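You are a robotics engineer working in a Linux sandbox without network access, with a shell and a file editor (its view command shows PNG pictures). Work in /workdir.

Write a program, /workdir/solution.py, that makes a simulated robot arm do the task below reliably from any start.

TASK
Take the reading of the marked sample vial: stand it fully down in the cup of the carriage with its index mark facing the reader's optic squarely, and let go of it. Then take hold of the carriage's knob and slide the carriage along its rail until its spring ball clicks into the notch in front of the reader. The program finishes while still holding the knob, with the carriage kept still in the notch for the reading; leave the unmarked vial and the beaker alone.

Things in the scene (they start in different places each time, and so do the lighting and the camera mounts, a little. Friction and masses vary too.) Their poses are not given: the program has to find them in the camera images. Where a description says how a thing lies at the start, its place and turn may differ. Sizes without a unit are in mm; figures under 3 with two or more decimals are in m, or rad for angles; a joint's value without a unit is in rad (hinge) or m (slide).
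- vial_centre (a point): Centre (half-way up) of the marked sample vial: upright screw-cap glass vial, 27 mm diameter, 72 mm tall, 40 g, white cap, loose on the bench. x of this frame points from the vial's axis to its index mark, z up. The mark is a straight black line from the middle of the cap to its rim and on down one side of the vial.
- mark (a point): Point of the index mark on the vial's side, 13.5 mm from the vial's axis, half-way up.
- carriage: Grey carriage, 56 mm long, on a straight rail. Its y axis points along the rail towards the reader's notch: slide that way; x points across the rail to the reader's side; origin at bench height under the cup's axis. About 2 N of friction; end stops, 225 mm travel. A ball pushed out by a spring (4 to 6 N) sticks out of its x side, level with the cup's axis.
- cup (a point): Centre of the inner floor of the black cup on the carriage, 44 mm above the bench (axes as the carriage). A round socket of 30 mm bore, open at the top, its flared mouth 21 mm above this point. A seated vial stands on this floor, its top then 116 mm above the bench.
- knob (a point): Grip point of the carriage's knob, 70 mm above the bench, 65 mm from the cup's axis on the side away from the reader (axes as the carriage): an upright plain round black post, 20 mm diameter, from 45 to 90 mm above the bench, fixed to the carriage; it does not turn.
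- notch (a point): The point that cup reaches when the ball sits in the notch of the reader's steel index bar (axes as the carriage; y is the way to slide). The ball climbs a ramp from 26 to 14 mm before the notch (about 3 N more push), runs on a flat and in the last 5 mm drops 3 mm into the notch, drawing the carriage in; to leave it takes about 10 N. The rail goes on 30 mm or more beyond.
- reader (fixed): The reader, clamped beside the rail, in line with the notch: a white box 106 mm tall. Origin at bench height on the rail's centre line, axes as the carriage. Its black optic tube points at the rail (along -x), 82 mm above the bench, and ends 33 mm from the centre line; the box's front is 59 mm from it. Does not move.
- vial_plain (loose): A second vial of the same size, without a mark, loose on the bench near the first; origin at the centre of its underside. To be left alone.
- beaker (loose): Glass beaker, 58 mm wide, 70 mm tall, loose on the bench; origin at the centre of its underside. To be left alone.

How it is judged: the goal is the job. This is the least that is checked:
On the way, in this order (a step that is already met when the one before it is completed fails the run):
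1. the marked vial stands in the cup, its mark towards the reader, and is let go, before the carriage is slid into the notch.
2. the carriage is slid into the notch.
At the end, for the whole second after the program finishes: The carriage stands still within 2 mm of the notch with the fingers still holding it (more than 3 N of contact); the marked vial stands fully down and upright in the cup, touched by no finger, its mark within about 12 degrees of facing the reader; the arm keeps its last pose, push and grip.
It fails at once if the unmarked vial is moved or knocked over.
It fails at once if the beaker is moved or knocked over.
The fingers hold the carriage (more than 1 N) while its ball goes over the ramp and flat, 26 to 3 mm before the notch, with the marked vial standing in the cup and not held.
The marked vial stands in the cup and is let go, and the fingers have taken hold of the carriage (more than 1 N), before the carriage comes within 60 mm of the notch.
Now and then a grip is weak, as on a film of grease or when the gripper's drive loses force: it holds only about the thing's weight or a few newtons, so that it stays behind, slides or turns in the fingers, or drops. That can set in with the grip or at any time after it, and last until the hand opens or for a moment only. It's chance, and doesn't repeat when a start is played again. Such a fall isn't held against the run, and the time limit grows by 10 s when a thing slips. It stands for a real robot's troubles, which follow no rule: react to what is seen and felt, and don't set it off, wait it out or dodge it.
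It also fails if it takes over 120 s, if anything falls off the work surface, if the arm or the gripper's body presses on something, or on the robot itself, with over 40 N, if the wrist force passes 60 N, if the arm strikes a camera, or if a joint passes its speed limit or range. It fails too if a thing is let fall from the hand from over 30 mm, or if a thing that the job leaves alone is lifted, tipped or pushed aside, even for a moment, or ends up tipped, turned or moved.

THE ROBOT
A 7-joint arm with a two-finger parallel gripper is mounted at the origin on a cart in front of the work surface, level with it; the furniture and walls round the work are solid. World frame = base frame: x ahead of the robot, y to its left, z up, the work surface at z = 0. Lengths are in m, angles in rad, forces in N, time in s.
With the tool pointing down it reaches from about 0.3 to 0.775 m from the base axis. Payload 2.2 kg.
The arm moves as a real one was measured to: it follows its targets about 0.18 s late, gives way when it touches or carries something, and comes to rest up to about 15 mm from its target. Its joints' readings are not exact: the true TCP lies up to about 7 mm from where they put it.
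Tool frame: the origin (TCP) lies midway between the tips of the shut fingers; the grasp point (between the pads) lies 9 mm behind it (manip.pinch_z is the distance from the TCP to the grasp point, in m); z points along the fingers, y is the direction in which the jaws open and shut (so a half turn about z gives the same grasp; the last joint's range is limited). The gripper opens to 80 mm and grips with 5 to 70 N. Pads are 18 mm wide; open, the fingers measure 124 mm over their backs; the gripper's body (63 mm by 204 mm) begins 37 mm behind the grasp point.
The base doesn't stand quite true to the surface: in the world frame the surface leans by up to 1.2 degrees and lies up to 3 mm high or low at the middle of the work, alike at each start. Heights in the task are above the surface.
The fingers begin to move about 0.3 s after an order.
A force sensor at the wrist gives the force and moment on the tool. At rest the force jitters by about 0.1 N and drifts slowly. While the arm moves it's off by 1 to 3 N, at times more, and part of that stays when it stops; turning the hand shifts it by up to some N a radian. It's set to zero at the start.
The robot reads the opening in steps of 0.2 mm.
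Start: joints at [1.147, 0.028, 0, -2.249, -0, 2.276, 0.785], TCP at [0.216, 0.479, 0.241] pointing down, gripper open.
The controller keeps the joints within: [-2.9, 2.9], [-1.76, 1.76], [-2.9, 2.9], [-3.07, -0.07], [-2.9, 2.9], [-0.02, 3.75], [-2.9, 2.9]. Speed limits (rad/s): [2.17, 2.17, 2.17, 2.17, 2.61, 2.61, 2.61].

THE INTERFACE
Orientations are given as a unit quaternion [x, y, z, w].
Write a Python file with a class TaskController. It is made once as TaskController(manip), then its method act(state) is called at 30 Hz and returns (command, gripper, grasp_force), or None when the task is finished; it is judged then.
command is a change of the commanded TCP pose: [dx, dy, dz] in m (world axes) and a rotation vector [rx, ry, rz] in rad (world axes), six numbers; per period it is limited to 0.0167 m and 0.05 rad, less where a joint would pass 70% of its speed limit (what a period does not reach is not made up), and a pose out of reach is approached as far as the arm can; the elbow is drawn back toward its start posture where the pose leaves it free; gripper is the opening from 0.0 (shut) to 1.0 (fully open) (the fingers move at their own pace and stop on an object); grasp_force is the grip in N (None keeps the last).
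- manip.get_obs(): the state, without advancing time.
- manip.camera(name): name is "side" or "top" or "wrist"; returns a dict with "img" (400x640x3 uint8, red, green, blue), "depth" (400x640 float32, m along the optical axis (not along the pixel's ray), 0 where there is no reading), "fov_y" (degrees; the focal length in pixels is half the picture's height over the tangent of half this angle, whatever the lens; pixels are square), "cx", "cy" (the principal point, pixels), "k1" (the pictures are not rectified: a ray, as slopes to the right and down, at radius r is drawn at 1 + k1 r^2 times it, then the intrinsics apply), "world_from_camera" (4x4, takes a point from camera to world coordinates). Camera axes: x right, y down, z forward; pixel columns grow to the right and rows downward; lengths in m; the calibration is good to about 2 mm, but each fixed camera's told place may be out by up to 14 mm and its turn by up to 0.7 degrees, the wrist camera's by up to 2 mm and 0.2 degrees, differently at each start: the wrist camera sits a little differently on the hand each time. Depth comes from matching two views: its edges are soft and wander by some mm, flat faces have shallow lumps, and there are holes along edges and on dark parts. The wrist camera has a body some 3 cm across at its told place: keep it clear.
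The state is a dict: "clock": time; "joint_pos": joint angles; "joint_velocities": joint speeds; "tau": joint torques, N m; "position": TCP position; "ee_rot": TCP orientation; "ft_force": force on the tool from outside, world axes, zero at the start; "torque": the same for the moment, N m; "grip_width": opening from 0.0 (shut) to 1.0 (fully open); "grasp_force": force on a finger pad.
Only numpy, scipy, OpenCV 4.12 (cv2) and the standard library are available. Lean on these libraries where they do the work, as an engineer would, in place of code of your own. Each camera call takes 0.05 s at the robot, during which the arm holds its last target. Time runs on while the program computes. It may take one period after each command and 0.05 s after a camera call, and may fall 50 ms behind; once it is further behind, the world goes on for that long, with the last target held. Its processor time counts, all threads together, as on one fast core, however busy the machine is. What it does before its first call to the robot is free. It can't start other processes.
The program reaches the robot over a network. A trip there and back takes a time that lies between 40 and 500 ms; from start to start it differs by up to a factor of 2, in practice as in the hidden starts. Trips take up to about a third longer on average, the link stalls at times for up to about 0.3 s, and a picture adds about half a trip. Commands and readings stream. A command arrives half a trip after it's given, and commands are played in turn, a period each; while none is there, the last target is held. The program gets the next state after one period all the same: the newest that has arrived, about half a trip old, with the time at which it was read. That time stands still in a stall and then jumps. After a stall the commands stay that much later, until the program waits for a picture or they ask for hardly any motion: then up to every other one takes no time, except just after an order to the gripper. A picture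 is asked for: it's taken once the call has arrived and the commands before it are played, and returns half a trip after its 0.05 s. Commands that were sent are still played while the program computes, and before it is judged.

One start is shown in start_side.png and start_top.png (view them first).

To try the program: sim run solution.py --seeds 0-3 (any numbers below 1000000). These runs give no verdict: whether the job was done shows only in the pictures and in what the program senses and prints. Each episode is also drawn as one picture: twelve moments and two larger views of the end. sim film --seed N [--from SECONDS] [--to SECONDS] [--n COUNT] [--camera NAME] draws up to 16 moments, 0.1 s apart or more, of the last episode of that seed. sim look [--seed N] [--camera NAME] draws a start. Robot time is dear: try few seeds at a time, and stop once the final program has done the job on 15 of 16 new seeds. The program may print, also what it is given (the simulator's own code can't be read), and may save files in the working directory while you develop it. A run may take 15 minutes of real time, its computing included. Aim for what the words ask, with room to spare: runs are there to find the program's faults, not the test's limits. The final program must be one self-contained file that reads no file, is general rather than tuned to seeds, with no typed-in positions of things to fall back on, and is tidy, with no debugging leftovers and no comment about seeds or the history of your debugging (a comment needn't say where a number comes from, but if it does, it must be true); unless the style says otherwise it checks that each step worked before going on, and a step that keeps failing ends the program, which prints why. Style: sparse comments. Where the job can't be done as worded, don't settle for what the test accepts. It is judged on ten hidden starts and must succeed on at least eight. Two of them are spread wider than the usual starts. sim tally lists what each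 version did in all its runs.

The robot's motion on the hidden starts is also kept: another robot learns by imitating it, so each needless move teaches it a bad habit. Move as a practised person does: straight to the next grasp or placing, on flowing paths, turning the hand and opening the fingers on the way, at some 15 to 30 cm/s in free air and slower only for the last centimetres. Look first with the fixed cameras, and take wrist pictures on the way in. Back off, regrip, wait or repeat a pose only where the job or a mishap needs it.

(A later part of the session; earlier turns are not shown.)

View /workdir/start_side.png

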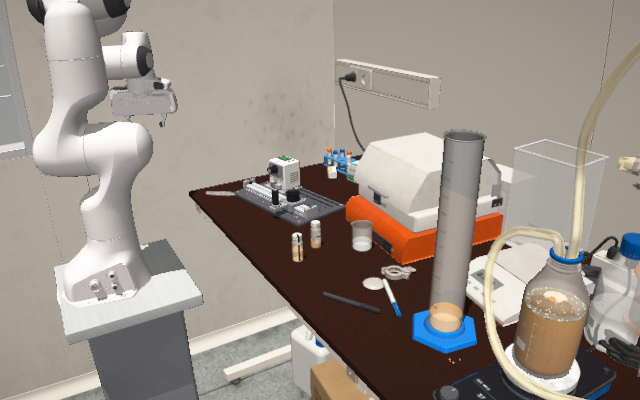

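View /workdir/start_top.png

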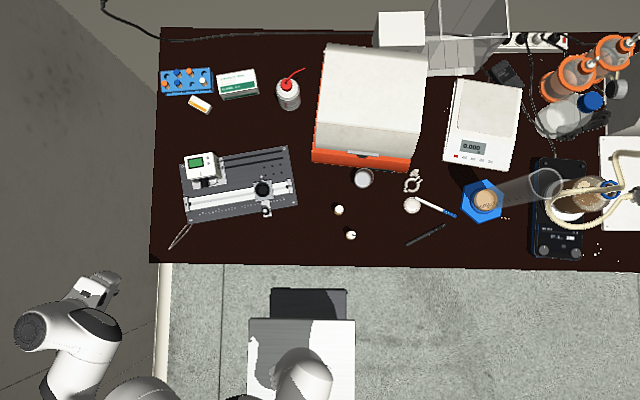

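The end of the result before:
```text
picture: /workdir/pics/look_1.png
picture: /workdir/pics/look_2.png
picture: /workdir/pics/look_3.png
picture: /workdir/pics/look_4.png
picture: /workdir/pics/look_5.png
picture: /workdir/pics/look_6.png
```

```bash
cd /workdir; python -c "
import cv2,numpy as np
ims=[cv2.imread(f'pics/look_{i}.png') for i in range(1,7)]
print([i.shape for i in ims])
cv2.imwrite('a.png',np.vstack([np.hstack(ims[0:2]),np.hstack(ims[2:4])]))
"; python -c "import matplotlib; print('mpl')"
```

View /workdir/a.png

View /workdir/pics/look_5.png

```text
[(400, 640, 3), (400, 640, 3), (400, 640, 3), (400, 640, 3), (400, 640, 3), (400, 640, 3)]
Traceback (most recent call last):
  File "<string>", line 1, in <module>
    import matplotlib; print('mpl')
    ^^^^^^^^^^^^^^^^^
ModuleNotFoundError: No module named 'matplotlib'
```

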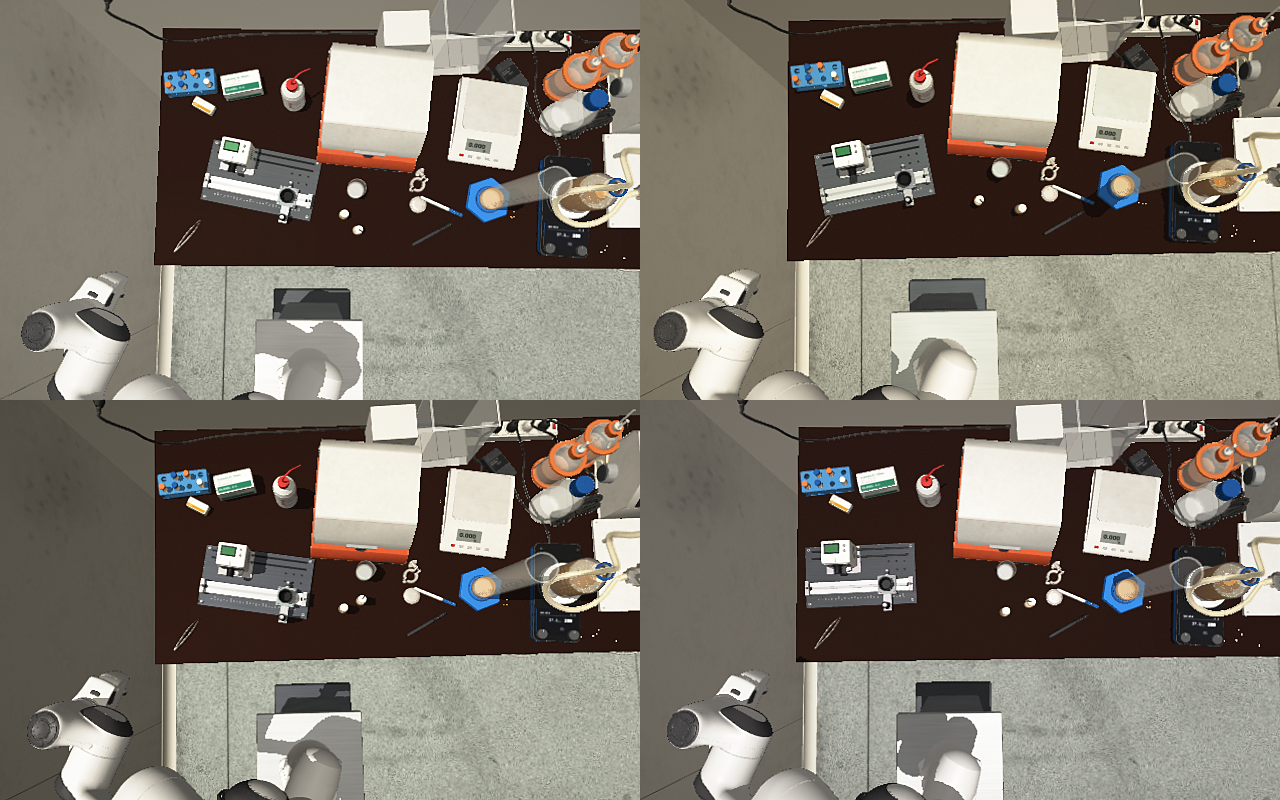

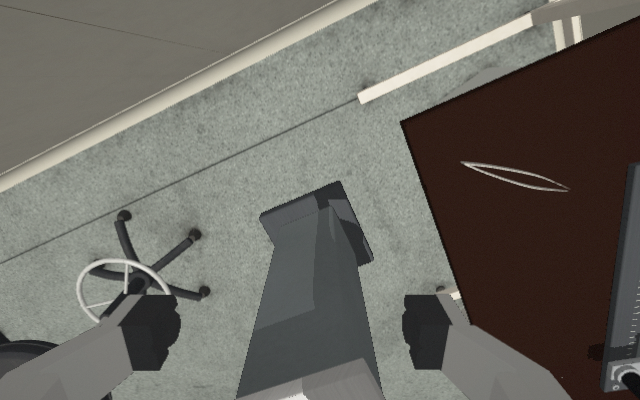

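```bash
cd /workdir; cat > u.py <<'E'
import numpy as np, cv2, pickle, glob
from scipy.spatial.transform import Rotation as R
def rays(c):
    h,w=c['depth'].shape; f=h/2/np.tan(np.radians(c['fov_y'])/2)
    u,v=np.meshgrid(np.arange(w),np.arange(h))
    d=np.stack([(u-c['cx'])/f,(v-c['cy'])/f],-1); r=d.copy()
    for _ in range(8): r=d/(1+c['k1']*(r**2).sum(-1,keepdims=True))
    return np.dstack([r,np.ones((h,w))])
def cloud(c):
    T=c['world_from_camera']; return (rays(c)*c['depth'][...,None])@T[:3,:3].T+T[:3,3]
def zc(c,lo=-.01,hi=.13):
    z=cloud(c)[...,2]; im=cv2.applyColorMap(np.clip((z-lo)/(hi-lo)*255,0,255).astype(np.uint8),cv2.COLORMAP_TURBO); im[c['depth']==0]=0; return im
E
python -c "
from u import *
d=pickle.load(open('data/s1_388573.pkl','rb'))
c=d['top']; s=(slice(120,260),slice(180,440))
up=lambda a:cv2.resize(a,None,fx=4,fy=4,interpolation=cv2.INTER_NEAREST)
cv2.imwrite('a.png',np.vstack([up(c['img'][s][...,::-1]),up(zc(c)[s])]))
c=d['side']; s=(slice(140,280),slice(190,450))
cv2.imwrite('b.png',np.vstack([up(c['img'][s][...,::-1]),up(zc(c)[s])]))
st=d['st'];T=np.eye(4);T[:3,:3]=R.from_quat(st['ee_rot']).as_matrix();T[:3,3]=st['position']
print(T,np.linalg.inv(T)@d['wrist']['world_from_camera'])
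"
```

View /workdir/a.png

View /workdir/b.png

```text
[[ 4.11230311e-01  9.11531254e-01  6.36386168e-04  2.16047204e-01]
 [ 9.11530152e-01 -4.11230803e-01  1.41740035e-03  4.78904789e-01]
 [ 1.55370632e-03 -2.79280852e-06 -9.99998793e-01  2.42023475e-01]
 [ 0.00000000e+00  0.00000000e+00  0.00000000e+00  1.00000000e+00]] [[ 2.75652270e-05 -9.39017351e-01 -3.43869763e-01  7.39197199e-02]
 [ 9.99999919e-01  1.63954363e-04 -3.67554175e-04  1.06657887e-02]
 [ 4.01518696e-04 -3.43869725e-01  9.39017279e-01 -9.23078215e-02]
 [ 0.00000000e+00  0.00000000e+00  0.00000000e+00  1.00000000e+00]]
```

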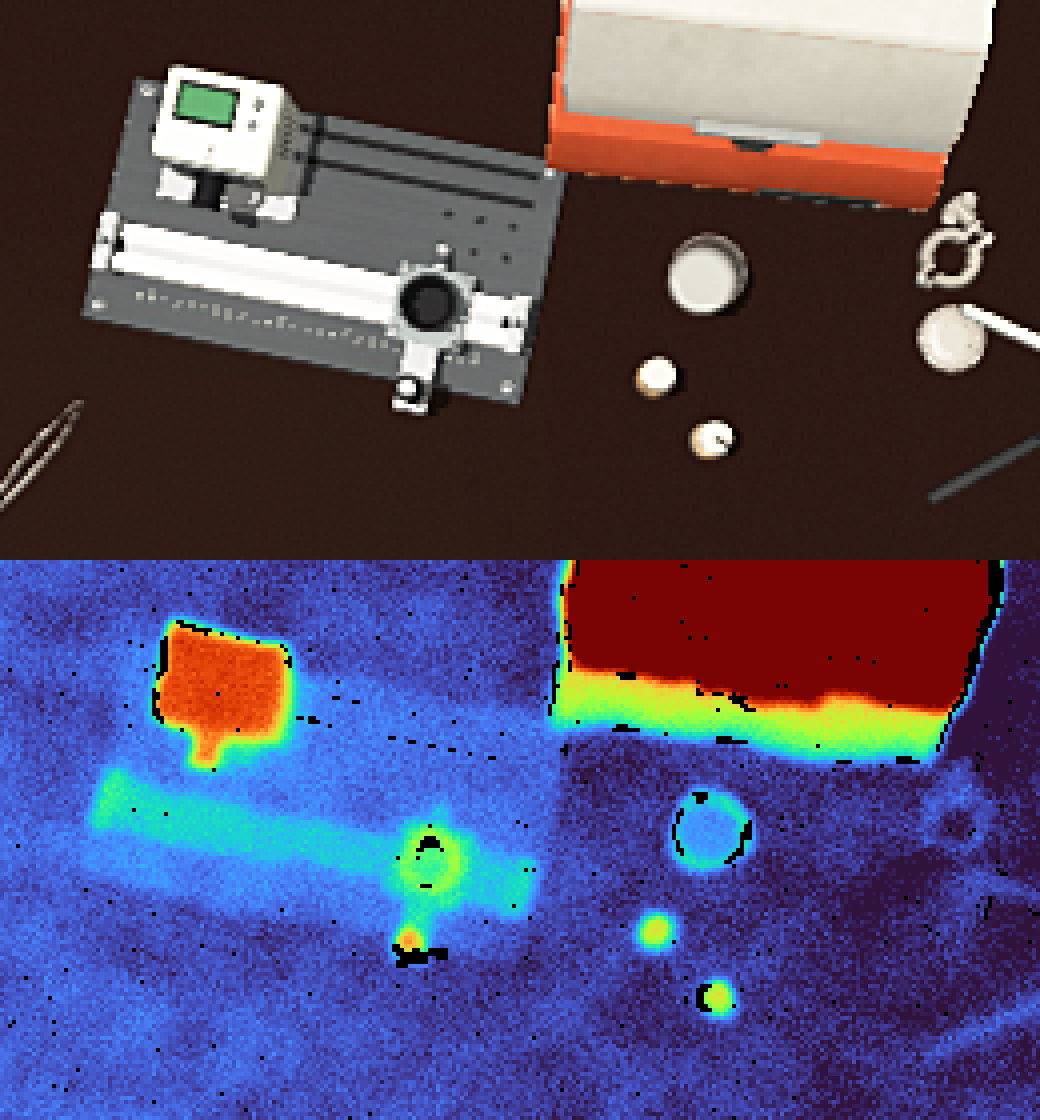

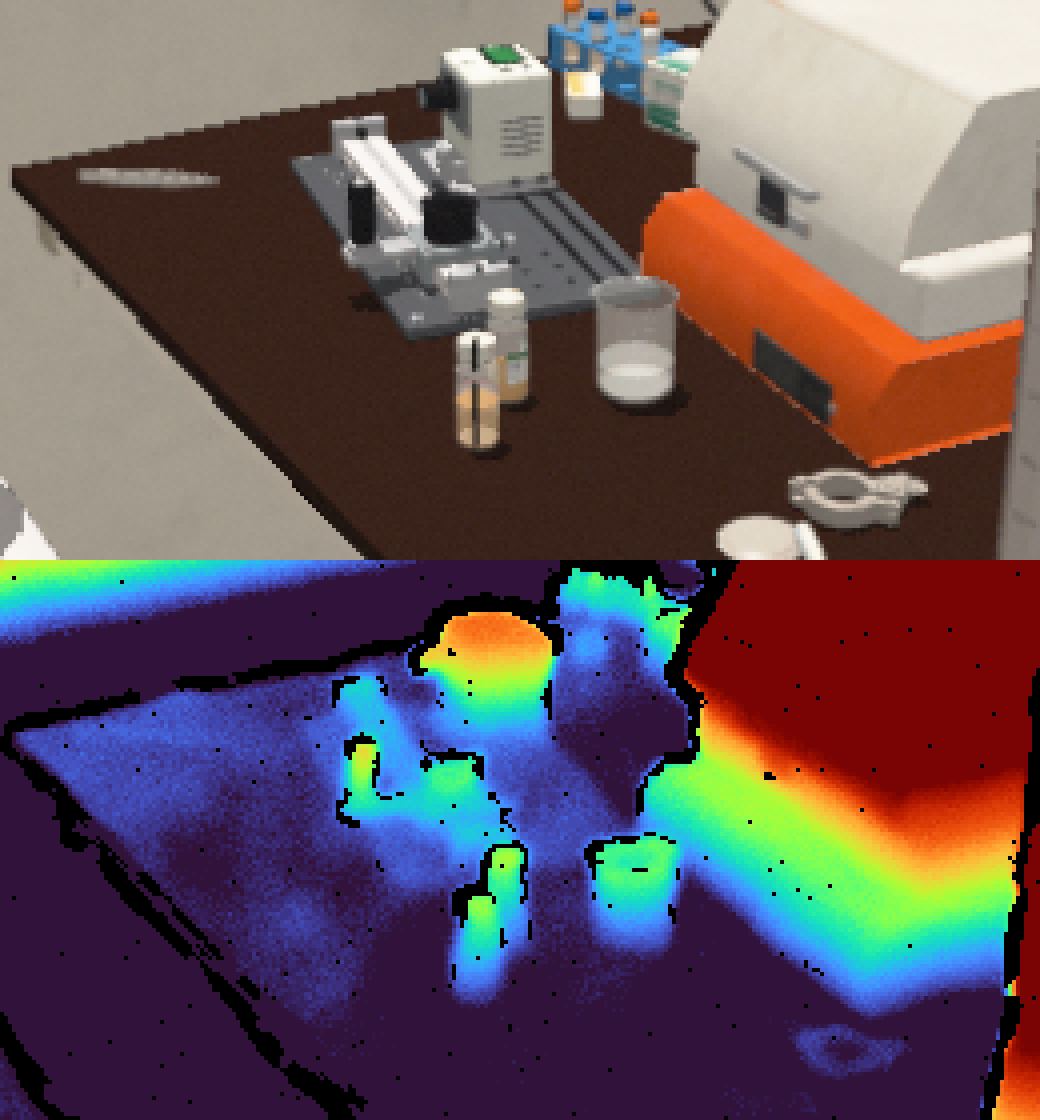

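```bash
cd /workdir; cat > t1.py <<'E'
from u import *
for i,fn in enumerate(sorted(glob.glob('data/s*.pkl'))):
    c=pickle.load(open(fn,'rb'))['top']; P=cloud(c); ok=c['depth']>0
    m=ok&(abs(P[...,2])<.035)&(P[...,0]>.3)&(P[...,0]<.8)&(abs(P[...,1])<.5)&(c['img'].max(2)<80)
    Q=P[m]
    for t in (.02,.008,.005,.005):
        A=np.c_[Q[:,:2],np.ones(len(Q))]; k=np.linalg.lstsq(A,Q[:,2],rcond=None)[0]; Q=P[m]; Q=Q[abs(Q[:,2]-Q[:,:2]@k[:2]-k[2])<t]
    print(k)
    h=P[...,2]-P[...,:2]@k[:2]-k[2]
    if i==1:
      for n,(u,v) in dict(reader=(238,152),tube=(231,166),rail=(255,187),plate=(280,165),cup=(287,195),knob=(282,215),v1=(344,213),v2=(358,229),beak=(357,189),cent=(370,130),cent2=(370,90),cent3=(370,160)).items(): print(n,P[v,u].round(3),h[v,u].round(3),c['img'][v,u])
    g=np.zeros((300,500)); 
    ij=((np.array([.9,.55])-P[ok][:,:2])/.002).astype(int); w=(ij>=0).all(1)&(ij[:,0]<300)&(ij[:,1]<500)
    np.maximum.at(g,(ij[w,0],ij[w,1]),h[ok][w]); g=cv2.dilate(g,np.ones((2,2)))
    cv2.imwrite('ab'[i]+'.png',cv2.resize(cv2.applyColorMap(np.clip(g/.25*255,0,255).astype(np.uint8),cv2.COLORMAP_TURBO),None,fx=2,fy=2))
E
python t1.py
```

View /workdir/b.png

```text
[-0.0040562   0.02486683 -0.00268569]
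[-0.0042553   0.01656874  0.00088643]
reader [0.647 0.202 0.107] 0.106 [249 247 233]
tube [0.609 0.225 0.094] 0.092 [39 38 39]
rail [0.555 0.165 0.029] 0.028 [254 253 251]
plate [0.625 0.091 0.013] 0.014 [57 58 58]
cup [0.529 0.067 0.044] 0.045 [48 47 46]
knob [0.467 0.077 0.092] 0.092 [239 237 232]
v1 [ 0.473 -0.101  0.066] 0.069 [251 249 242]
v2 [ 0.426 -0.141  0.072] 0.076 [240 237 223]
beak [ 0.549 -0.143  0.023] 0.027 [229 226 216]
cent [ 0.683 -0.165  0.21 ] 0.215 [215 208 193]
cent2 [ 0.784 -0.164  0.23 ] 0.235 [247 244 234]
cent3 [ 0.631 -0.18   0.055] 0.059 [192  74  40]
```

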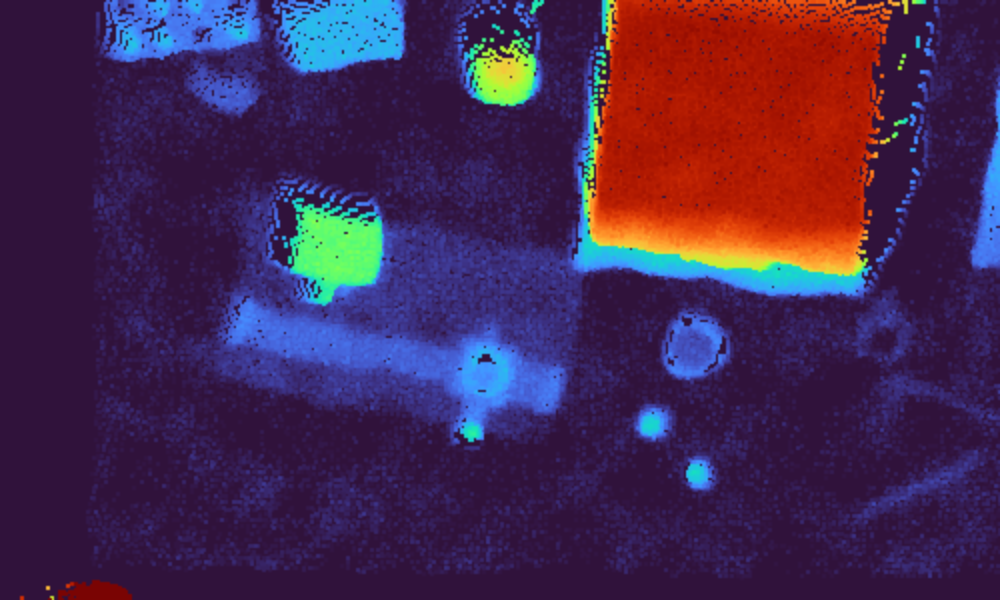

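```bash
cd /workdir; cat > probe.py <<'E'
import numpy as np, pickle
from scipy.spatial.transform import Rotation as R
def rot(y): return R.from_euler('z',y)*R.from_euler('x',np.pi)
class TaskController:
    def __init__(s, m):
        s.m=m; s.g=None; s.log=[]; s.pics=[]
    def act(s, st):
        s.st=st
        if s.g is None:
            s.p=st['position'].copy(); s.r=R.from_quat(st['ee_rot']); s.g=s.run(); s.grip=1.
        try: p,r=next(s.g)
        except StopIteration:
            pickle.dump((s.log,s.pics),open('data/probe.pkl','wb')); return None
        c=np.r_[p-s.p,(r*s.r.inv()).as_rotvec()]; s.p=p; s.r=r
        s.log.append((st,p,r.as_quat(),s.grip))
        return c,s.grip,20
    def mv(s,p,y,T):
        p0=s.p.copy(); r0=s.r; rv=(rot(y)*r0.inv()).as_rotvec(); n=int(T*30)
        for i in range(1,n+1):
            t=i/n; a=t**3*(10-15*t+6*t*t)
            yield p0+(np.array(p)-p0)*a, R.from_rotvec(rv*a)*r0
    def wait(s,T):
        for i in range(int(T*30)): yield s.p,s.r
    def pic(s):
        t=s.st['clock'];c=s.m.camera('wrist'); s.pics.append((c,len(s.log),s.m.get_obs()))
    def run(s):
        yield from s.mv([.5,.14,.22],0,2.2); s.pic()
        yield from s.wait(1.2); s.pic()
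        yield from s.mv([.426,-.14,.14],-.8,1.8); s.pic()
        yield from s.wait(1.2); s.pic()
        s.grip=.6
        yield from s.mv([.426,-.14,.105],-.8,.7)
        yield from s.wait(1.2); s.pic()
        yield from s.mv([.53,.067,.15],0,1.8)
        yield from s.wait(1.2); s.pic()
        for d in ([.003,0,0],[0,.003,0],[-.003,0,0],[0,-.003,0],[0,0,-.003],[0,0,.003]):
            yield from s.mv(s.p+d,0,.2); yield from s.wait(.7)
        s.grip=0
        yield from s.mv([.53,.067,.15],2.2,2.5)
        yield from s.wait(1.); s.pic()
E
sim run probe.py --seeds 0; python -c "
from u import *
np.set_printoptions(precision=1,suppress=True,linewidth=200)
log,pics=pickle.load(open('data/probe.pkl','rb'))
for i,(st,p,q,g) in enumerate(log):
  if i%5==0: print(i,round(st['clock'],2),p*1e3,(st['position']-p)*1e3,np.degrees((R.from_quat(st['ee_rot'])*R.from_quat(q).inv()).as_rotvec()),st['ft_force'],g,round(st['grip_width'],3),round(st['grasp_force'],1))
X=None
for c,n,st in pics:
  T=np.eye(4);T[:3,:3]=R.from_quat(st['ee_rot']).as_matrix();T[:3,3]=st['position']
  print(n,st['clock'],(np.linalg.inv(T)@c['world_from_camera'])[:3,3]*1e3)
ims=[c['img'][...,::-1] for c,_,_ in pics]+[zc(pics[5][0])]
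cv2.imwrite('a.png',np.vstack([np.hstack(ims[i:i+2]) for i in range(0,8,2)]))
"
```

View /workdir/a.png

```text
seed 0: ran (25.6 s)
  peaks (forces smoothed over 0.04 s; joint_speed as a share of its limit): {'wrist_N': 1.05, 'joint_speed': 0.56}
seed 0 drawn, picture: /workdir/pics/film_3_0.png
1 run
0 0.0 [216.1 478.9 242. ] [-0.  0.  0.] [ 0. -0.  0.] [0. 0. 0.] 1.0 1.0 0.0
5 0.0 [217.9 476.7 241.9] [-1.9  2.2  0.1] [ 0.  -0.   0.4] [0. 0. 0.] 1.0 1.0 0.0
10 0.19 [226.1 466.9 241.2] [-10.1  12.    0.8] [ 0.  -0.   2.3] [0.1 0.  0.1] 1.0 1.0 0.0
15 0.33 [243.2 446.5 239.9] [-27.2  32.4   2.1] [ 0.  -0.   6.3] [-0.1 -0.  -0. ] 1.0 1.0 0.0
20 0.48 [269.4 415.2 237.9] [-52.8  63.5   4.1] [ 0.  -0.  12.3] [-0.3 -0.1 -0.3] 1.0 1.0 0.0
25 0.65 [303.2 374.9 235.3] [-80.1 100.6   6.6] [-0.  -0.  19.2] [-0.9  1.2  0.6] 1.0 1.0 0.0
30 0.85 [341.9 328.7 232.3] [-97.9 130.    5.6] [-0.5  0.3 24.3] [ 0.1 -0.  -0. ] 1.0 1.0 0.0
35 0.99 [382.1 280.7 229.1] [-115.4  154.3    6.1] [-0.8  0.7 29. ] [ 0.5  0.8 -0.9] 1.0 1.0 0.0
40 1.19 [420.1 235.4 226.2] [-113.9  154.7    7.1] [-0.6  1.1 29.2] [ 1.5  0.  -0.3] 1.0 1.0 0.0
45 1.32 [452.5 196.6 223.7] [-117.6  158.7    8. ] [-0.3  1.2 30.2] [ 0.7 -0.3 -0.9] 1.0 1.0 0.0
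50 1.53 [477.  167.5 221.8] [-90.4 122.2   6.7] [-0.1  1.1 24. ] [ 2.4 -0.9 -1.1] 1.0 1.0 0.0
55 1.69 [492.2 149.3 220.6] [-73.3  93.4   7.7] [ 0.2  0.8 19.2] [ 4.1 -3.1 -0.7] 1.0 1.0 0.0
60 1.83 [498.9 141.3 220.1] [-57.8  63.2   7. ] [ 0.4  0.5 14.2] [ 4.1 -3.3 -0.2] 1.0 1.0 0.0
65 1.98 [500. 140. 220.] [-39.   32.9   5.3] [0.2 0.3 8.9] [ 4.6 -4.6 -0.3] 1.0 1.0 0.0
70 2.75 [500. 140. 220.] [-4.7 -4.1  0.6] [-0.8 -0.1  1.2] [ 4.6 -4.4 -0.4] 1.0 1.0 0.0
75 2.92 [500. 140. 220.] [-4.7 -3.9  0.7] [-0.8 -0.1  1.2] [ 4.8 -4.4 -0.3] 1.0 1.0 0.0
80 3.07 [500. 140. 220.] [-4.6 -4.   0.7] [-0.8 -0.1  1.1] [ 4.8 -4.5 -0.3] 1.0 1.0 0.0
85 3.25 [500. 140. 220.] [-4.7 -3.9  0.6] [-0.7 -0.1  1.1] [ 4.9 -4.6 -0.2] 1.0 1.0 0.0
90 3.42 [500. 140. 220.] [-4.7 -3.8  0.6] [-0.7 -0.1  1.1] [ 4.8 -4.5 -0.3] 1.0 1.0 0.0
95 3.53 [500. 140. 220.] [-4.7 -3.8  0.6] [-0.7 -0.1  1.1] [ 4.8 -4.3 -0.3] 1.0 1.0 0.0
100 3.71 [500. 140. 220.] [-4.6 -3.7  0.5] [-0.7 -0.   1.1] [ 4.6 -4.5 -0.4] 1.0 1.0 0.0
105 4.49 [499.7 139.  219.7] [-4.4 -2.6  0.7] [-0.6 -0.   1.2] [ 4.6 -4.3 -0.5] 1.0 1.0 0.0
110 4.63 [497.4 130.1 217.2] [-2.   6.3  3.3] [-0.6 -0.   2.7] [ 4.6 -4.3 -0.3] 1.0 1.0 0.0
115 4.88 [491.6 108.2 210.9] [ 3.8 28.2  9.5] [-0.6  0.   6.2] [ 4.6 -4.5 -0.4] 1.0 1.0 0.0
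120 4.99 [482.4  73.3 201. ] [13.  63.  19.5] [-0.6  0.  11.9] [ 4.7 -4.4 -0.3] 1.0 1.0 0.0
125 5.21 [470.6  28.9 188.3] [ 26.1 102.1  31.9] [-0.6  0.1 18. ] [ 4.6 -4.4 -0.2] 1.0 1.0 0.0
130 5.34 [457.9 -19.4 174.5] [ 39.4 138.6  43.1] [-0.6  0.4 23.7] [ 4.9 -3.9  0.7] 1.0 1.0 0.0
135 5.53 [445.8 -65.1 161.4] [ 48.2 153.6  43.8] [-0.5  1.  26.2] [ 5.2 -5.   0.3] 1.0 1.0 0.0
140 5.72 [ 436.  -102.2  150.8] [ 50.6 150.1  39.3] [-0.4  1.3 25.6] [ 5.7 -6.4  0.6] 1.0 1.0 0.0
145 5.87 [ 429.5 -126.8  143.8] [ 46.8 130.9  33.6] [-0.3  1.4 22.8] [ 5.4 -7.6 -0. ] 1.0 1.0 0.0
150 6.02 [ 426.5 -138.1  140.6] [37.  96.7 25. ] [-0.2  1.3 17.7] [ 4.6 -7.4  0.2] 1.0 1.0 0.0
155 6.18 [ 426. -140.  140.] [22.7 54.9 15.6] [-0.2  1.2 11.2] [ 4.  -9.   0.4] 1.0 1.0 0.0
160 6.92 [ 426. -140.  140.] [ 1.4 -2.7  3.4] [-0.4  0.8  1.3] [ 3.7 -8.6 -0.2] 1.0 1.0 0.0
165 7.1 [ 426. -140.  140.] [ 1.6 -2.   3.4] [-0.4  0.8  1.3] [ 3.7 -8.8 -0.2] 1.0 1.0 0.0
170 7.22 [ 426. -140.  140.] [ 1.6 -2.1  3.4] [-0.4  0.8  1.2] [ 3.8 -8.9 -0.3] 1.0 1.0 0.0
175 7.43 [ 426. -140.  140.] [ 1.6 -2.   3.4] [-0.4  0.8  1.2] [ 3.9 -9.1 -0.3] 1.0 1.0 0.0
180 7.59 [ 426. -140.  140.] [ 1.6 -1.9  3.3] [-0.4  0.8  1.2] [ 4.1 -9.  -0.4] 1.0 1.0 0.0
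185 7.78 [ 426. -140.  140.] [ 1.6 -1.9  3.2] [-0.4  0.8  1.2] [ 4.2 -8.8 -0.5] 1.0 1.0 0.0
190 7.93 [ 426. -140.  140.] [ 1.6 -1.8  3.2] [-0.3  0.8  1.2] [ 4.4 -8.8 -0.4] 1.0 1.0 0.0
195 8.62 [ 426.  -140.   138.2] [ 1.6 -1.8  4.8] [-0.2  0.7  1.1] [ 4.2 -9.2 -0.2] 0.6 1.0 0.0
200 8.77 [ 426.  -140.   127.1] [ 1.6 -1.8 15.9] [-0.2  0.7  1.1] [ 4.1 -9.1 -0.2] 0.6 1.0 0.0
205 8.97 [ 426.  -140.   112.3] [ 1.6 -1.7 30.7] [-0.2  0.7  1.1] [ 4.1 -9.3 -0.2] 0.6 1.0 0.0
210 9.15 [ 426.  -140.   105.3] [ 1.9 -1.7 36.9] [-0.3  0.7  1.1] [ 4.2 -9.1  0.1] 0.6 1.0 0.0
215 9.32 [ 426. -140.  105.] [ 1.8 -1.8 31.5] [-0.4  0.6  1. ] [ 4.3 -9.   0.4] 0.6 0.837 0.0
220 9.45 [ 426. -140.  105.] [ 1.5 -1.4 22.3] [-0.4  0.6  0.8] [ 4.  -9.2  0.5] 0.6 0.682 0.0
225 9.66 [ 426. -140.  105.] [ 0.8 -0.7  5.7] [-0.5  0.8  0.5] [  4.2 -10.   -0.3] 0.6 0.6 0.0
230 9.82 [ 426. -140.  105.] [ 0.3 -0.6  0.9] [-0.5  0.9  0.5] [ 4.2 -9.5 -0.4] 0.6 0.6 0.0
235 9.97 [ 426. -140.  105.] [ 0.4 -0.8  0.9] [-0.5  0.9  0.5] [ 3.8 -9.6  0.2] 0.6 0.6 0.0
240 10.16 [ 426. -140.  105.] [ 0.4 -0.8  0.8] [-0.4  0.8  0.5] [ 4.1 -9.3  0.2] 0.6 0.6 0.0
245 10.33 [ 426. -140.  105.] [ 0.5 -0.7  0.8] [-0.3  0.8  0.4] [ 4.1 -9.5  0. ] 0.6 0.6 0.0
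250 11.07 [ 426.  -139.9  105. ] [ 0.5 -0.5  0.6] [-0.2  0.8  0.4] [ 4.  -9.2  0.1] 0.6 0.6 0.0
255 11.25 [ 427.8 -136.3  105.8] [-1.3 -4.1 -0.2] [-0.2  0.8 -0.4] [ 3.9 -9.4  0. ] 0.6 0.6 0.0
260 11.38 [ 433.9 -124.2  108.4] [ -7.4 -16.2  -2.9] [-0.2  0.8 -3.1] [ 3.7 -9.4 -0. ] 0.6 0.6 0.0
265 11.57 [ 445.1 -102.1  113.2] [-18.4 -38.2  -7.7] [-0.2  0.8 -8. ] [ 3.9 -9.3 -0. ] 0.6 0.6 0.0
270 11.74 [460.4 -71.6 119.9] [-32.9 -66.  -14.3] [ -0.2   0.7 -14.4] [  4.1 -10.6  -0.1] 0.6 0.6 0.0
275 11.91 [478.  -36.5 127.5] [-47.5 -91.  -22.1] [ -0.1   0.7 -20.9] [ 4.4 -9.7  0.1] 0.6 0.6 0.0
280 12.07 [495.6  -1.4 135.1] [ -57.1 -108.2  -27.9] [  0.1   0.4 -25.6] [ 4.2 -9.8 -0.7] 0.6 0.6 0.0
285 12.22 [510.9  29.1 141.8] [ -58.6 -112.1  -29.2] [  0.2  -0.2 -26.9] [ 4.3 -9.   0.3] 0.6 0.6 0.0
290 12.41 [522.1  51.2 146.6] [-52.1 -96.3 -24. ] [  0.3  -0.4 -24. ] [ 4.  -6.9 -0.8] 0.6 0.6 0.0
295 12.57 [528.2  63.3 149.2] [-43.7 -75.2 -15.8] [  0.3  -0.6 -19.5] [ 4.8 -5.   0.1] 0.6 0.6 0.0
300 12.66 [530.   66.9 150. ] [-37.3 -60.4 -10.6] [  0.3  -0.7 -16.3] [ 5.1 -6.8  0.4] 0.6 0.6 0.0
305 12.91 [530.  67. 150.] [-18.4 -20.4  -0.6] [ 0.3 -0.8 -7.4] [ 5.  -5.1 -0.2] 0.6 0.6 0.0
310 13.06 [530.  67. 150.] [-10.7  -6.6   1.5] [ 0.3 -0.7 -4.2] [ 5.3 -4.3  0.4] 0.6 0.6 0.0
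315 13.22 [530.  67. 150.] [-6.1 -0.3  1.8] [ 0.4 -0.6 -2.5] [ 4.8 -5.  -0. ] 0.6 0.6 0.0
320 13.42 [530.  67. 150.] [-4.6  1.   1.4] [ 0.4 -0.5 -1.9] [ 4.3 -4.6  0. ] 0.6 0.6 0.0
325 13.58 [530.  67. 150.] [-4.5  1.1  1.3] [ 0.4 -0.5 -1.8] [ 4.3 -4.6  0.1] 0.6 0.6 0.0
330 13.72 [530.  67. 150.] [-4.4  1.   1.3] [ 0.3 -0.5 -1.7] [ 4.2 -4.8 -0.1] 0.6 0.6 0.0
335 13.91 [530.  67. 150.] [-4.4  0.8  1.2] [ 0.2 -0.5 -1.6] [ 4.4 -4.6  0.2] 0.6 0.6 0.0
340 14.57 [530.6  67.  150. ] [-4.9  0.3  1.1] [-0.  -0.5 -1.5] [ 4.4 -4.8  0.2] 0.6 0.6 0.0
345 14.78 [533.  67. 150.] [-7.3  0.3  1.1] [-0.  -0.5 -1.5] [ 4.5 -4.8 -0.1] 0.6 0.6 0.0
350 14.9 [533.  67. 150.] [-7.2  0.3  1.1] [-0.  -0.5 -1.5] [ 4.3 -4.8 -0. ] 0.6 0.6 0.0
355 15.1 [533.  67. 150.] [-7.1  0.2  1.2] [-0.  -0.6 -1.5] [ 4.3 -4.5  0.1] 0.6 0.6 0.0
360 15.28 [533.  67. 150.] [-5.4  0.   1.7] [-0.1 -0.6 -1.5] [ 4.8 -4.9 -0. ] 0.6 0.6 0.0
365 15.41 [533.  67. 150.] [-4.6 -0.1  1.6] [-0.1 -0.6 -1.5] [ 4.6 -5.   0. ] 0.6 0.6 0.0
370 15.62 [533.   69.9 150. ] [-4.3 -3.1  1.3] [-0.2 -0.6 -1.4] [ 4.8 -5.  -0. ] 0.6 0.6 0.0
375 15.78 [533.  70. 150.] [-4.3 -3.2  1.3] [-0.2 -0.6 -1.4] [ 5.  -4.8 -0.3] 0.6 0.6 0.0
380 15.91 [533.  70. 150.] [-4.3 -3.3  1.3] [-0.2 -0.6 -1.4] [ 4.6 -4.5 -0.3] 0.6 0.6 0.0
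385 16.1 [533.  70. 150.] [-4.3 -2.3  1.3] [-0.3 -0.6 -1.3] [ 4.9 -4.6 -0.1] 0.6 0.6 0.0
390 16.27 [533.  70. 150.] [-4.3 -0.6  1.4] [-0.3 -0.6 -1.1] [ 4.7 -4.6  0.1] 0.6 0.6 0.0
395 16.4 [531.5  70.  150. ] [-2.8 -0.5  1.4] [-0.3 -0.6 -1. ] [ 4.3 -4.8  0. ] 0.6 0.6 0.0
400 16.6 [530.  70. 150.] [-1.2 -0.9  1.3] [-0.4 -0.6 -1.1] [ 4.8 -4.6  0.1] 0.6 0.6 0.0
405 16.78 [530.  70. 150.] [-1.2 -1.   1.3] [-0.4 -0.6 -1.1] [ 4.6 -4.6 -0.2] 0.6 0.6 0.0
410 16.93 [530.  70. 150.] [-1.2 -1.   1.3] [-0.4 -0.6 -1.1] [ 4.9 -4.6 -0.2] 0.6 0.6 0.0
415 17.07 [530.  70. 150.] [-1.4 -0.8  1.3] [-0.5 -0.6 -1. ] [ 4.8 -4.7 -0.1] 0.6 0.6 0.0
420 17.28 [530.   69.9 150. ] [-1.4 -0.7  1.2] [-0.5 -0.6 -1. ] [ 4.8 -4.5 -0. ] 0.6 0.6 0.0
425 17.43 [530.  67. 150.] [-1.4  2.1  1.2] [-0.5 -0.6 -1. ] [ 4.7 -4.8 -0.1] 0.6 0.6 0.0
430 17.62 [530.  67. 150.] [-1.4  2.1  1.2] [-0.5 -0.6 -1. ] [ 4.6 -4.9 -0.3] 0.6 0.6 0.0
435 17.71 [530.  67. 150.] [-1.4  2.   1.2] [-0.6 -0.6 -1. ] [ 4.4 -5.  -0.3] 0.6 0.6 0.0
440 17.93 [530.  67. 150.] [-1.2  0.5  1.2] [-0.6 -0.6 -1.1] [ 4.9 -4.5 -0.2] 0.6 0.6 0.0
445 18.12 [530.  67. 150.] [-1.  -1.1  1.2] [-0.6 -0.6 -1.2] [ 5.2 -4.5  0.1] 0.6 0.6 0.0
450 18.28 [530.   67.  147.6] [-1.  -1.1  3.5] [-0.6 -0.6 -1.2] [ 5.2 -4.6 -0.1] 0.6 0.6 0.0
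455 18.38 [530.  67. 147.] [-1.  -1.   4.2] [-0.7 -0.6 -1.1] [ 5.  -4.6  0.1] 0.6 0.6 0.0
460 18.55 [530.  67. 147.] [-1.  -0.9  4.1] [-0.7 -0.6 -1.1] [ 5.1 -4.7  0.1] 0.6 0.6 0.0
465 18.77 [530.  67. 147.] [-1.1 -1.   3.9] [-0.7 -0.6 -1.1] [ 5.  -4.7  0.1] 0.6 0.6 0.0
470 18.91 [530.  67. 147.] [-1.5 -1.1  2.8] [-0.7 -0.5 -1.1] [ 5.4 -5.  -0.1] 0.6 0.6 0.0
475 19.1 [530.   67.  147.6] [-1.8 -1.1  1.2] [-0.7 -0.4 -1.1] [ 5.2 -4.9 -0.1] 0.6 0.6 0.0
480 19.28 [530.  67. 150.] [-1.8 -1.2 -1.2] [-0.8 -0.4 -1.1] [ 5.  -4.8 -0.1] 0.6 0.6 0.0
485 19.45 [530.  67. 150.] [-1.8 -1.2 -1.2] [-0.8 -0.4 -1.1] [ 5.  -4.8 -0.1] 0.6 0.6 0.0
490 19.56 [530.  67. 150.] [-1.8 -1.2 -1.2] [-0.8 -0.4 -1.1] [ 5.2 -4.8 -0. ] 0.6 0.6 0.0
495 19.79 [530.  67. 150.] [-1.8 -1.3 -1.2] [-0.8 -0.4 -1.1] [ 5.  -4.6 -0. ] 0.6 0.6 0.0
500 19.94 [530.  67. 150.] [-1.8 -1.3 -1.2] [-0.8 -0.4 -1.1] [ 5.1 -4.6 -0.1] 0.6 0.6 0.0
505 20.11 [530.  67. 150.] [-1.8 -1.3 -1.2] [-0.8 -0.4 -1.4] [ 5.3 -4.7 -0. ] 0 0.6 0.0
510 20.25 [530.  67. 150.] [-1.8 -1.3 -1.2] [-0.8 -0.4 -3.5] [ 5.1 -4.6 -0. ] 0 0.6 0.0
515 20.46 [530.  67. 150.] [-1.8 -1.3 -1.2] [-0.8 -0.4 -8.4] [ 5.2 -4.7 -0.1] 0 0.6 0.0
520 20.62 [530.  67. 150.] [-1.8 -1.3 -1.2] [ -0.8  -0.5 -16. ] [ 5.3 -4.5 -0.3] 0 0.591 0.0
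525 20.78 [530.  67. 150.] [-1.8 -1.3 -1.2] [ -0.7  -0.5 -25.2] [ 4.2 -4.5  0.1] 0 0.415 0.0
530 20.92 [530.  67. 150.] [-1.8 -1.3 -1.2] [ -0.7  -0.6 -35.4] [ 4.1 -4.2 -0.9] 0 0.252 0.0
535 21.08 [530.  67. 150.] [-1.8 -1.3 -1.2] [ -0.6  -0.7 -45.7] [ 4.7 -4.1 -0. ] 0 0.045 0.0
540 21.29 [530.  67. 150.] [-2.   0.4 -1.2] [ -0.5  -0.7 -51.1] [ 3.7 -1.8 -0.5] 0 0.006 0.0
545 21.46 [530.  67. 150.] [-2.2  1.9 -1.1] [ -0.3  -0.6 -54.5] [ 2.6 -1.5 -0.2] 0 0.006 0.0
550 21.59 [530.  67. 150.] [-2.2  2.3 -1. ] [ -0.1  -0.5 -57.3] [ 2.1 -0.7 -0.4] 0 0.006 0.0
555 21.78 [530.  67. 150.] [-2.2  2.7 -0.8] [  0.1  -0.3 -52.3] [1.  0.7 0. ] 0 0.006 0.0
560 21.94 [530.  67. 150.] [-2.1  2.9 -0.5] [  0.1  -0.3 -46.9] [-0.3  0.9  0.6] 0 0.006 0.0
565 22.12 [530.  67. 150.] [-2.   2.9 -0.2] [  0.2  -0.3 -37.1] [-1.9 -0.2 -0. ] 0 0.006 0.0
570 22.15 [530.  67. 150.] [-2.   2.9 -0.2] [  0.2  -0.3 -36.6] [-2.6  0.2 -0.4] 0 0.006 0.0
575 22.46 [530.  67. 150.] [-1.8  2.7  0.2] [  0.2  -0.4 -17.1] [-4.8 -0.3  0.1] 0 0.006 0.0
580 22.62 [530.  67. 150.] [-1.8  2.4  0.2] [  0.2  -0.4 -12.3] [-5.7 -1.3  0.2] 0 0.006 0.0
585 22.76 [530.  67. 150.] [-1.8  2.4  0.2] [ 0.2 -0.4 -8.8] [-5.6 -1.1  0.5] 0 0.006 0.0
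590 22.94 [530.  67. 150.] [-1.8  2.5  0.2] [ 0.2 -0.4 -6. ] [-5.6 -1.2  0.2] 0 0.006 0.0
595 23.07 [530.  67. 150.] [-1.8  2.4  0.2] [ 0.2 -0.4 -5.2] [-5.9 -2.   0.4] 0 0.006 0.0
600 23.28 [530.  67. 150.] [-1.7  2.4  0.2] [ 0.2 -0.4 -4.8] [-5.9 -1.7  0. ] 0 0.006 0.0
605 23.44 [530.  67. 150.] [-1.6  1.4  0.2] [ 0.1 -0.4 -4.7] [-5.8 -1.3  0. ] 0 0.006 0.0
66 2.5667 [ 71.5   8.9 -93. ]
102 4.3917 [ 73.9  10.6 -92.3]
156 6.8 [ 72.8   7.6 -93.6]
192 8.5417 [ 73.9  10.6 -92.4]
249 11.0333 [ 73.9  10.6 -92.4]
339 14.5333 [ 73.9  10.7 -92.3]
606 24.0583 [ 73.9  10.7 -92.4]
```

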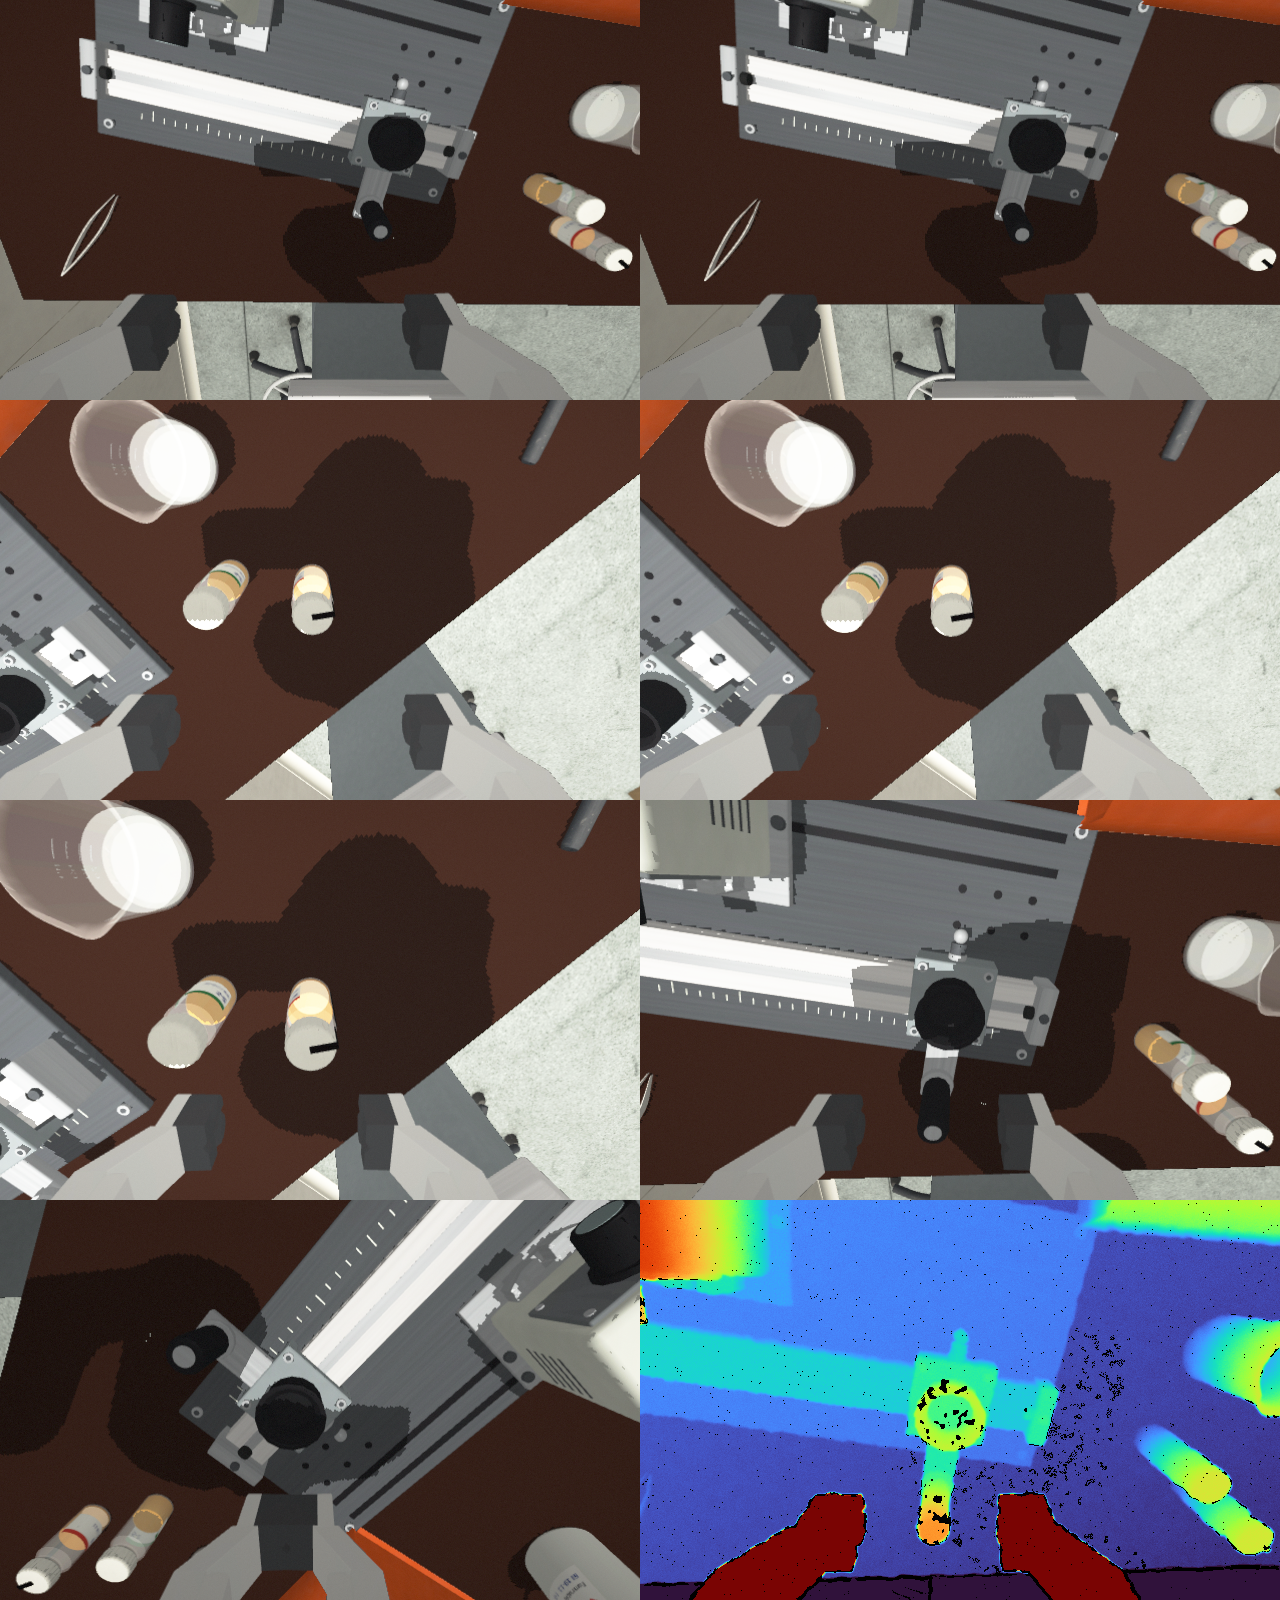

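```bash
cd /workdir; cat >> u.py <<'E'
def proj(c,P):
    T=c['world_from_camera']; q=(P-T[:3,3])@T[:3,:3]; r=q[...,:2]/q[...,2:]
    f=200/np.tan(np.radians(c['fov_y'])/2)
    return r*(1+c['k1']*(r**2).sum(-1,keepdims=True))*f+[c['cx'],c['cy']]
def ortho(c,ctr,z,half=.05,res=.00025,src=None):
    n=int(half/res); a=-np.arange(-n,n+1)*res
    X,Y=np.meshgrid(a+ctr[0],a+ctr[1],indexing='ij'); uv=proj(c,np.dstack([X,Y,X*0+z])).astype(np.float32)
    return cv2.remap(c['img'][...,::-1] if src is None else src,uv[...,0],uv[...,1],cv2.INTER_LINEAR)
E
python -c "
from u import *
np.set_printoptions(precision=4,suppress=True,linewidth=200)
log,pics=pickle.load(open('data/probe.pkl','rb'))
rows=[]
for i,(c,_,_) in enumerate(pics):
    P=cloud(c); m=(c['depth']>0)&(abs(P[...,2])<.02)&(c['img'][...,0]>1.3*c['img'][...,2].astype(float))&(c['img'][...,0]<110)
    Q=P[m]
    for t in (.008,.004,.003,.003):
        A=np.c_[Q[:,:2]-[.5,0],np.ones(len(Q))]; k=np.linalg.lstsq(A,Q[:,2],rcond=None)[0]; Q=P[m]; r=Q[:,2]-(Q[:,:2]-[.5,0])@k[:2]-k[2];Q=Q[abs(r)<t]
    print(i,k,r[abs(r)<t].std())
    if i in(0,1,5,6):
        g=lambda a:(255*(a/255.)**.45).astype(np.uint8)
        rows.append(np.vstack([g(ortho(c,(.53,.067),.065)),ortho(c,(.53,.067),.065,src=zc(c,.03,.08)),g(ortho(c,(.467,.077),.09))]))
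cv2.imwrite('a.png',np.hstack(rows))
"
```

View /workdir/a.png

```text
0 [0.0149 0.0102 0.0009] 0.0007603312479514485
1 [0.015  0.01   0.0009] 0.0007585046203083489
2 [ 0.0103  0.005  -0.0007] 0.0007044553345454884
3 [ 0.0102  0.005  -0.0007] 0.0007073187243981123
4 [ 0.0106  0.0063 -0.0004] 0.0006739212281635327
5 [0.0141 0.0093 0.0003] 0.0006860759020452656
6 [0.0124 0.0035 0.0007] 0.000681276577023122
```

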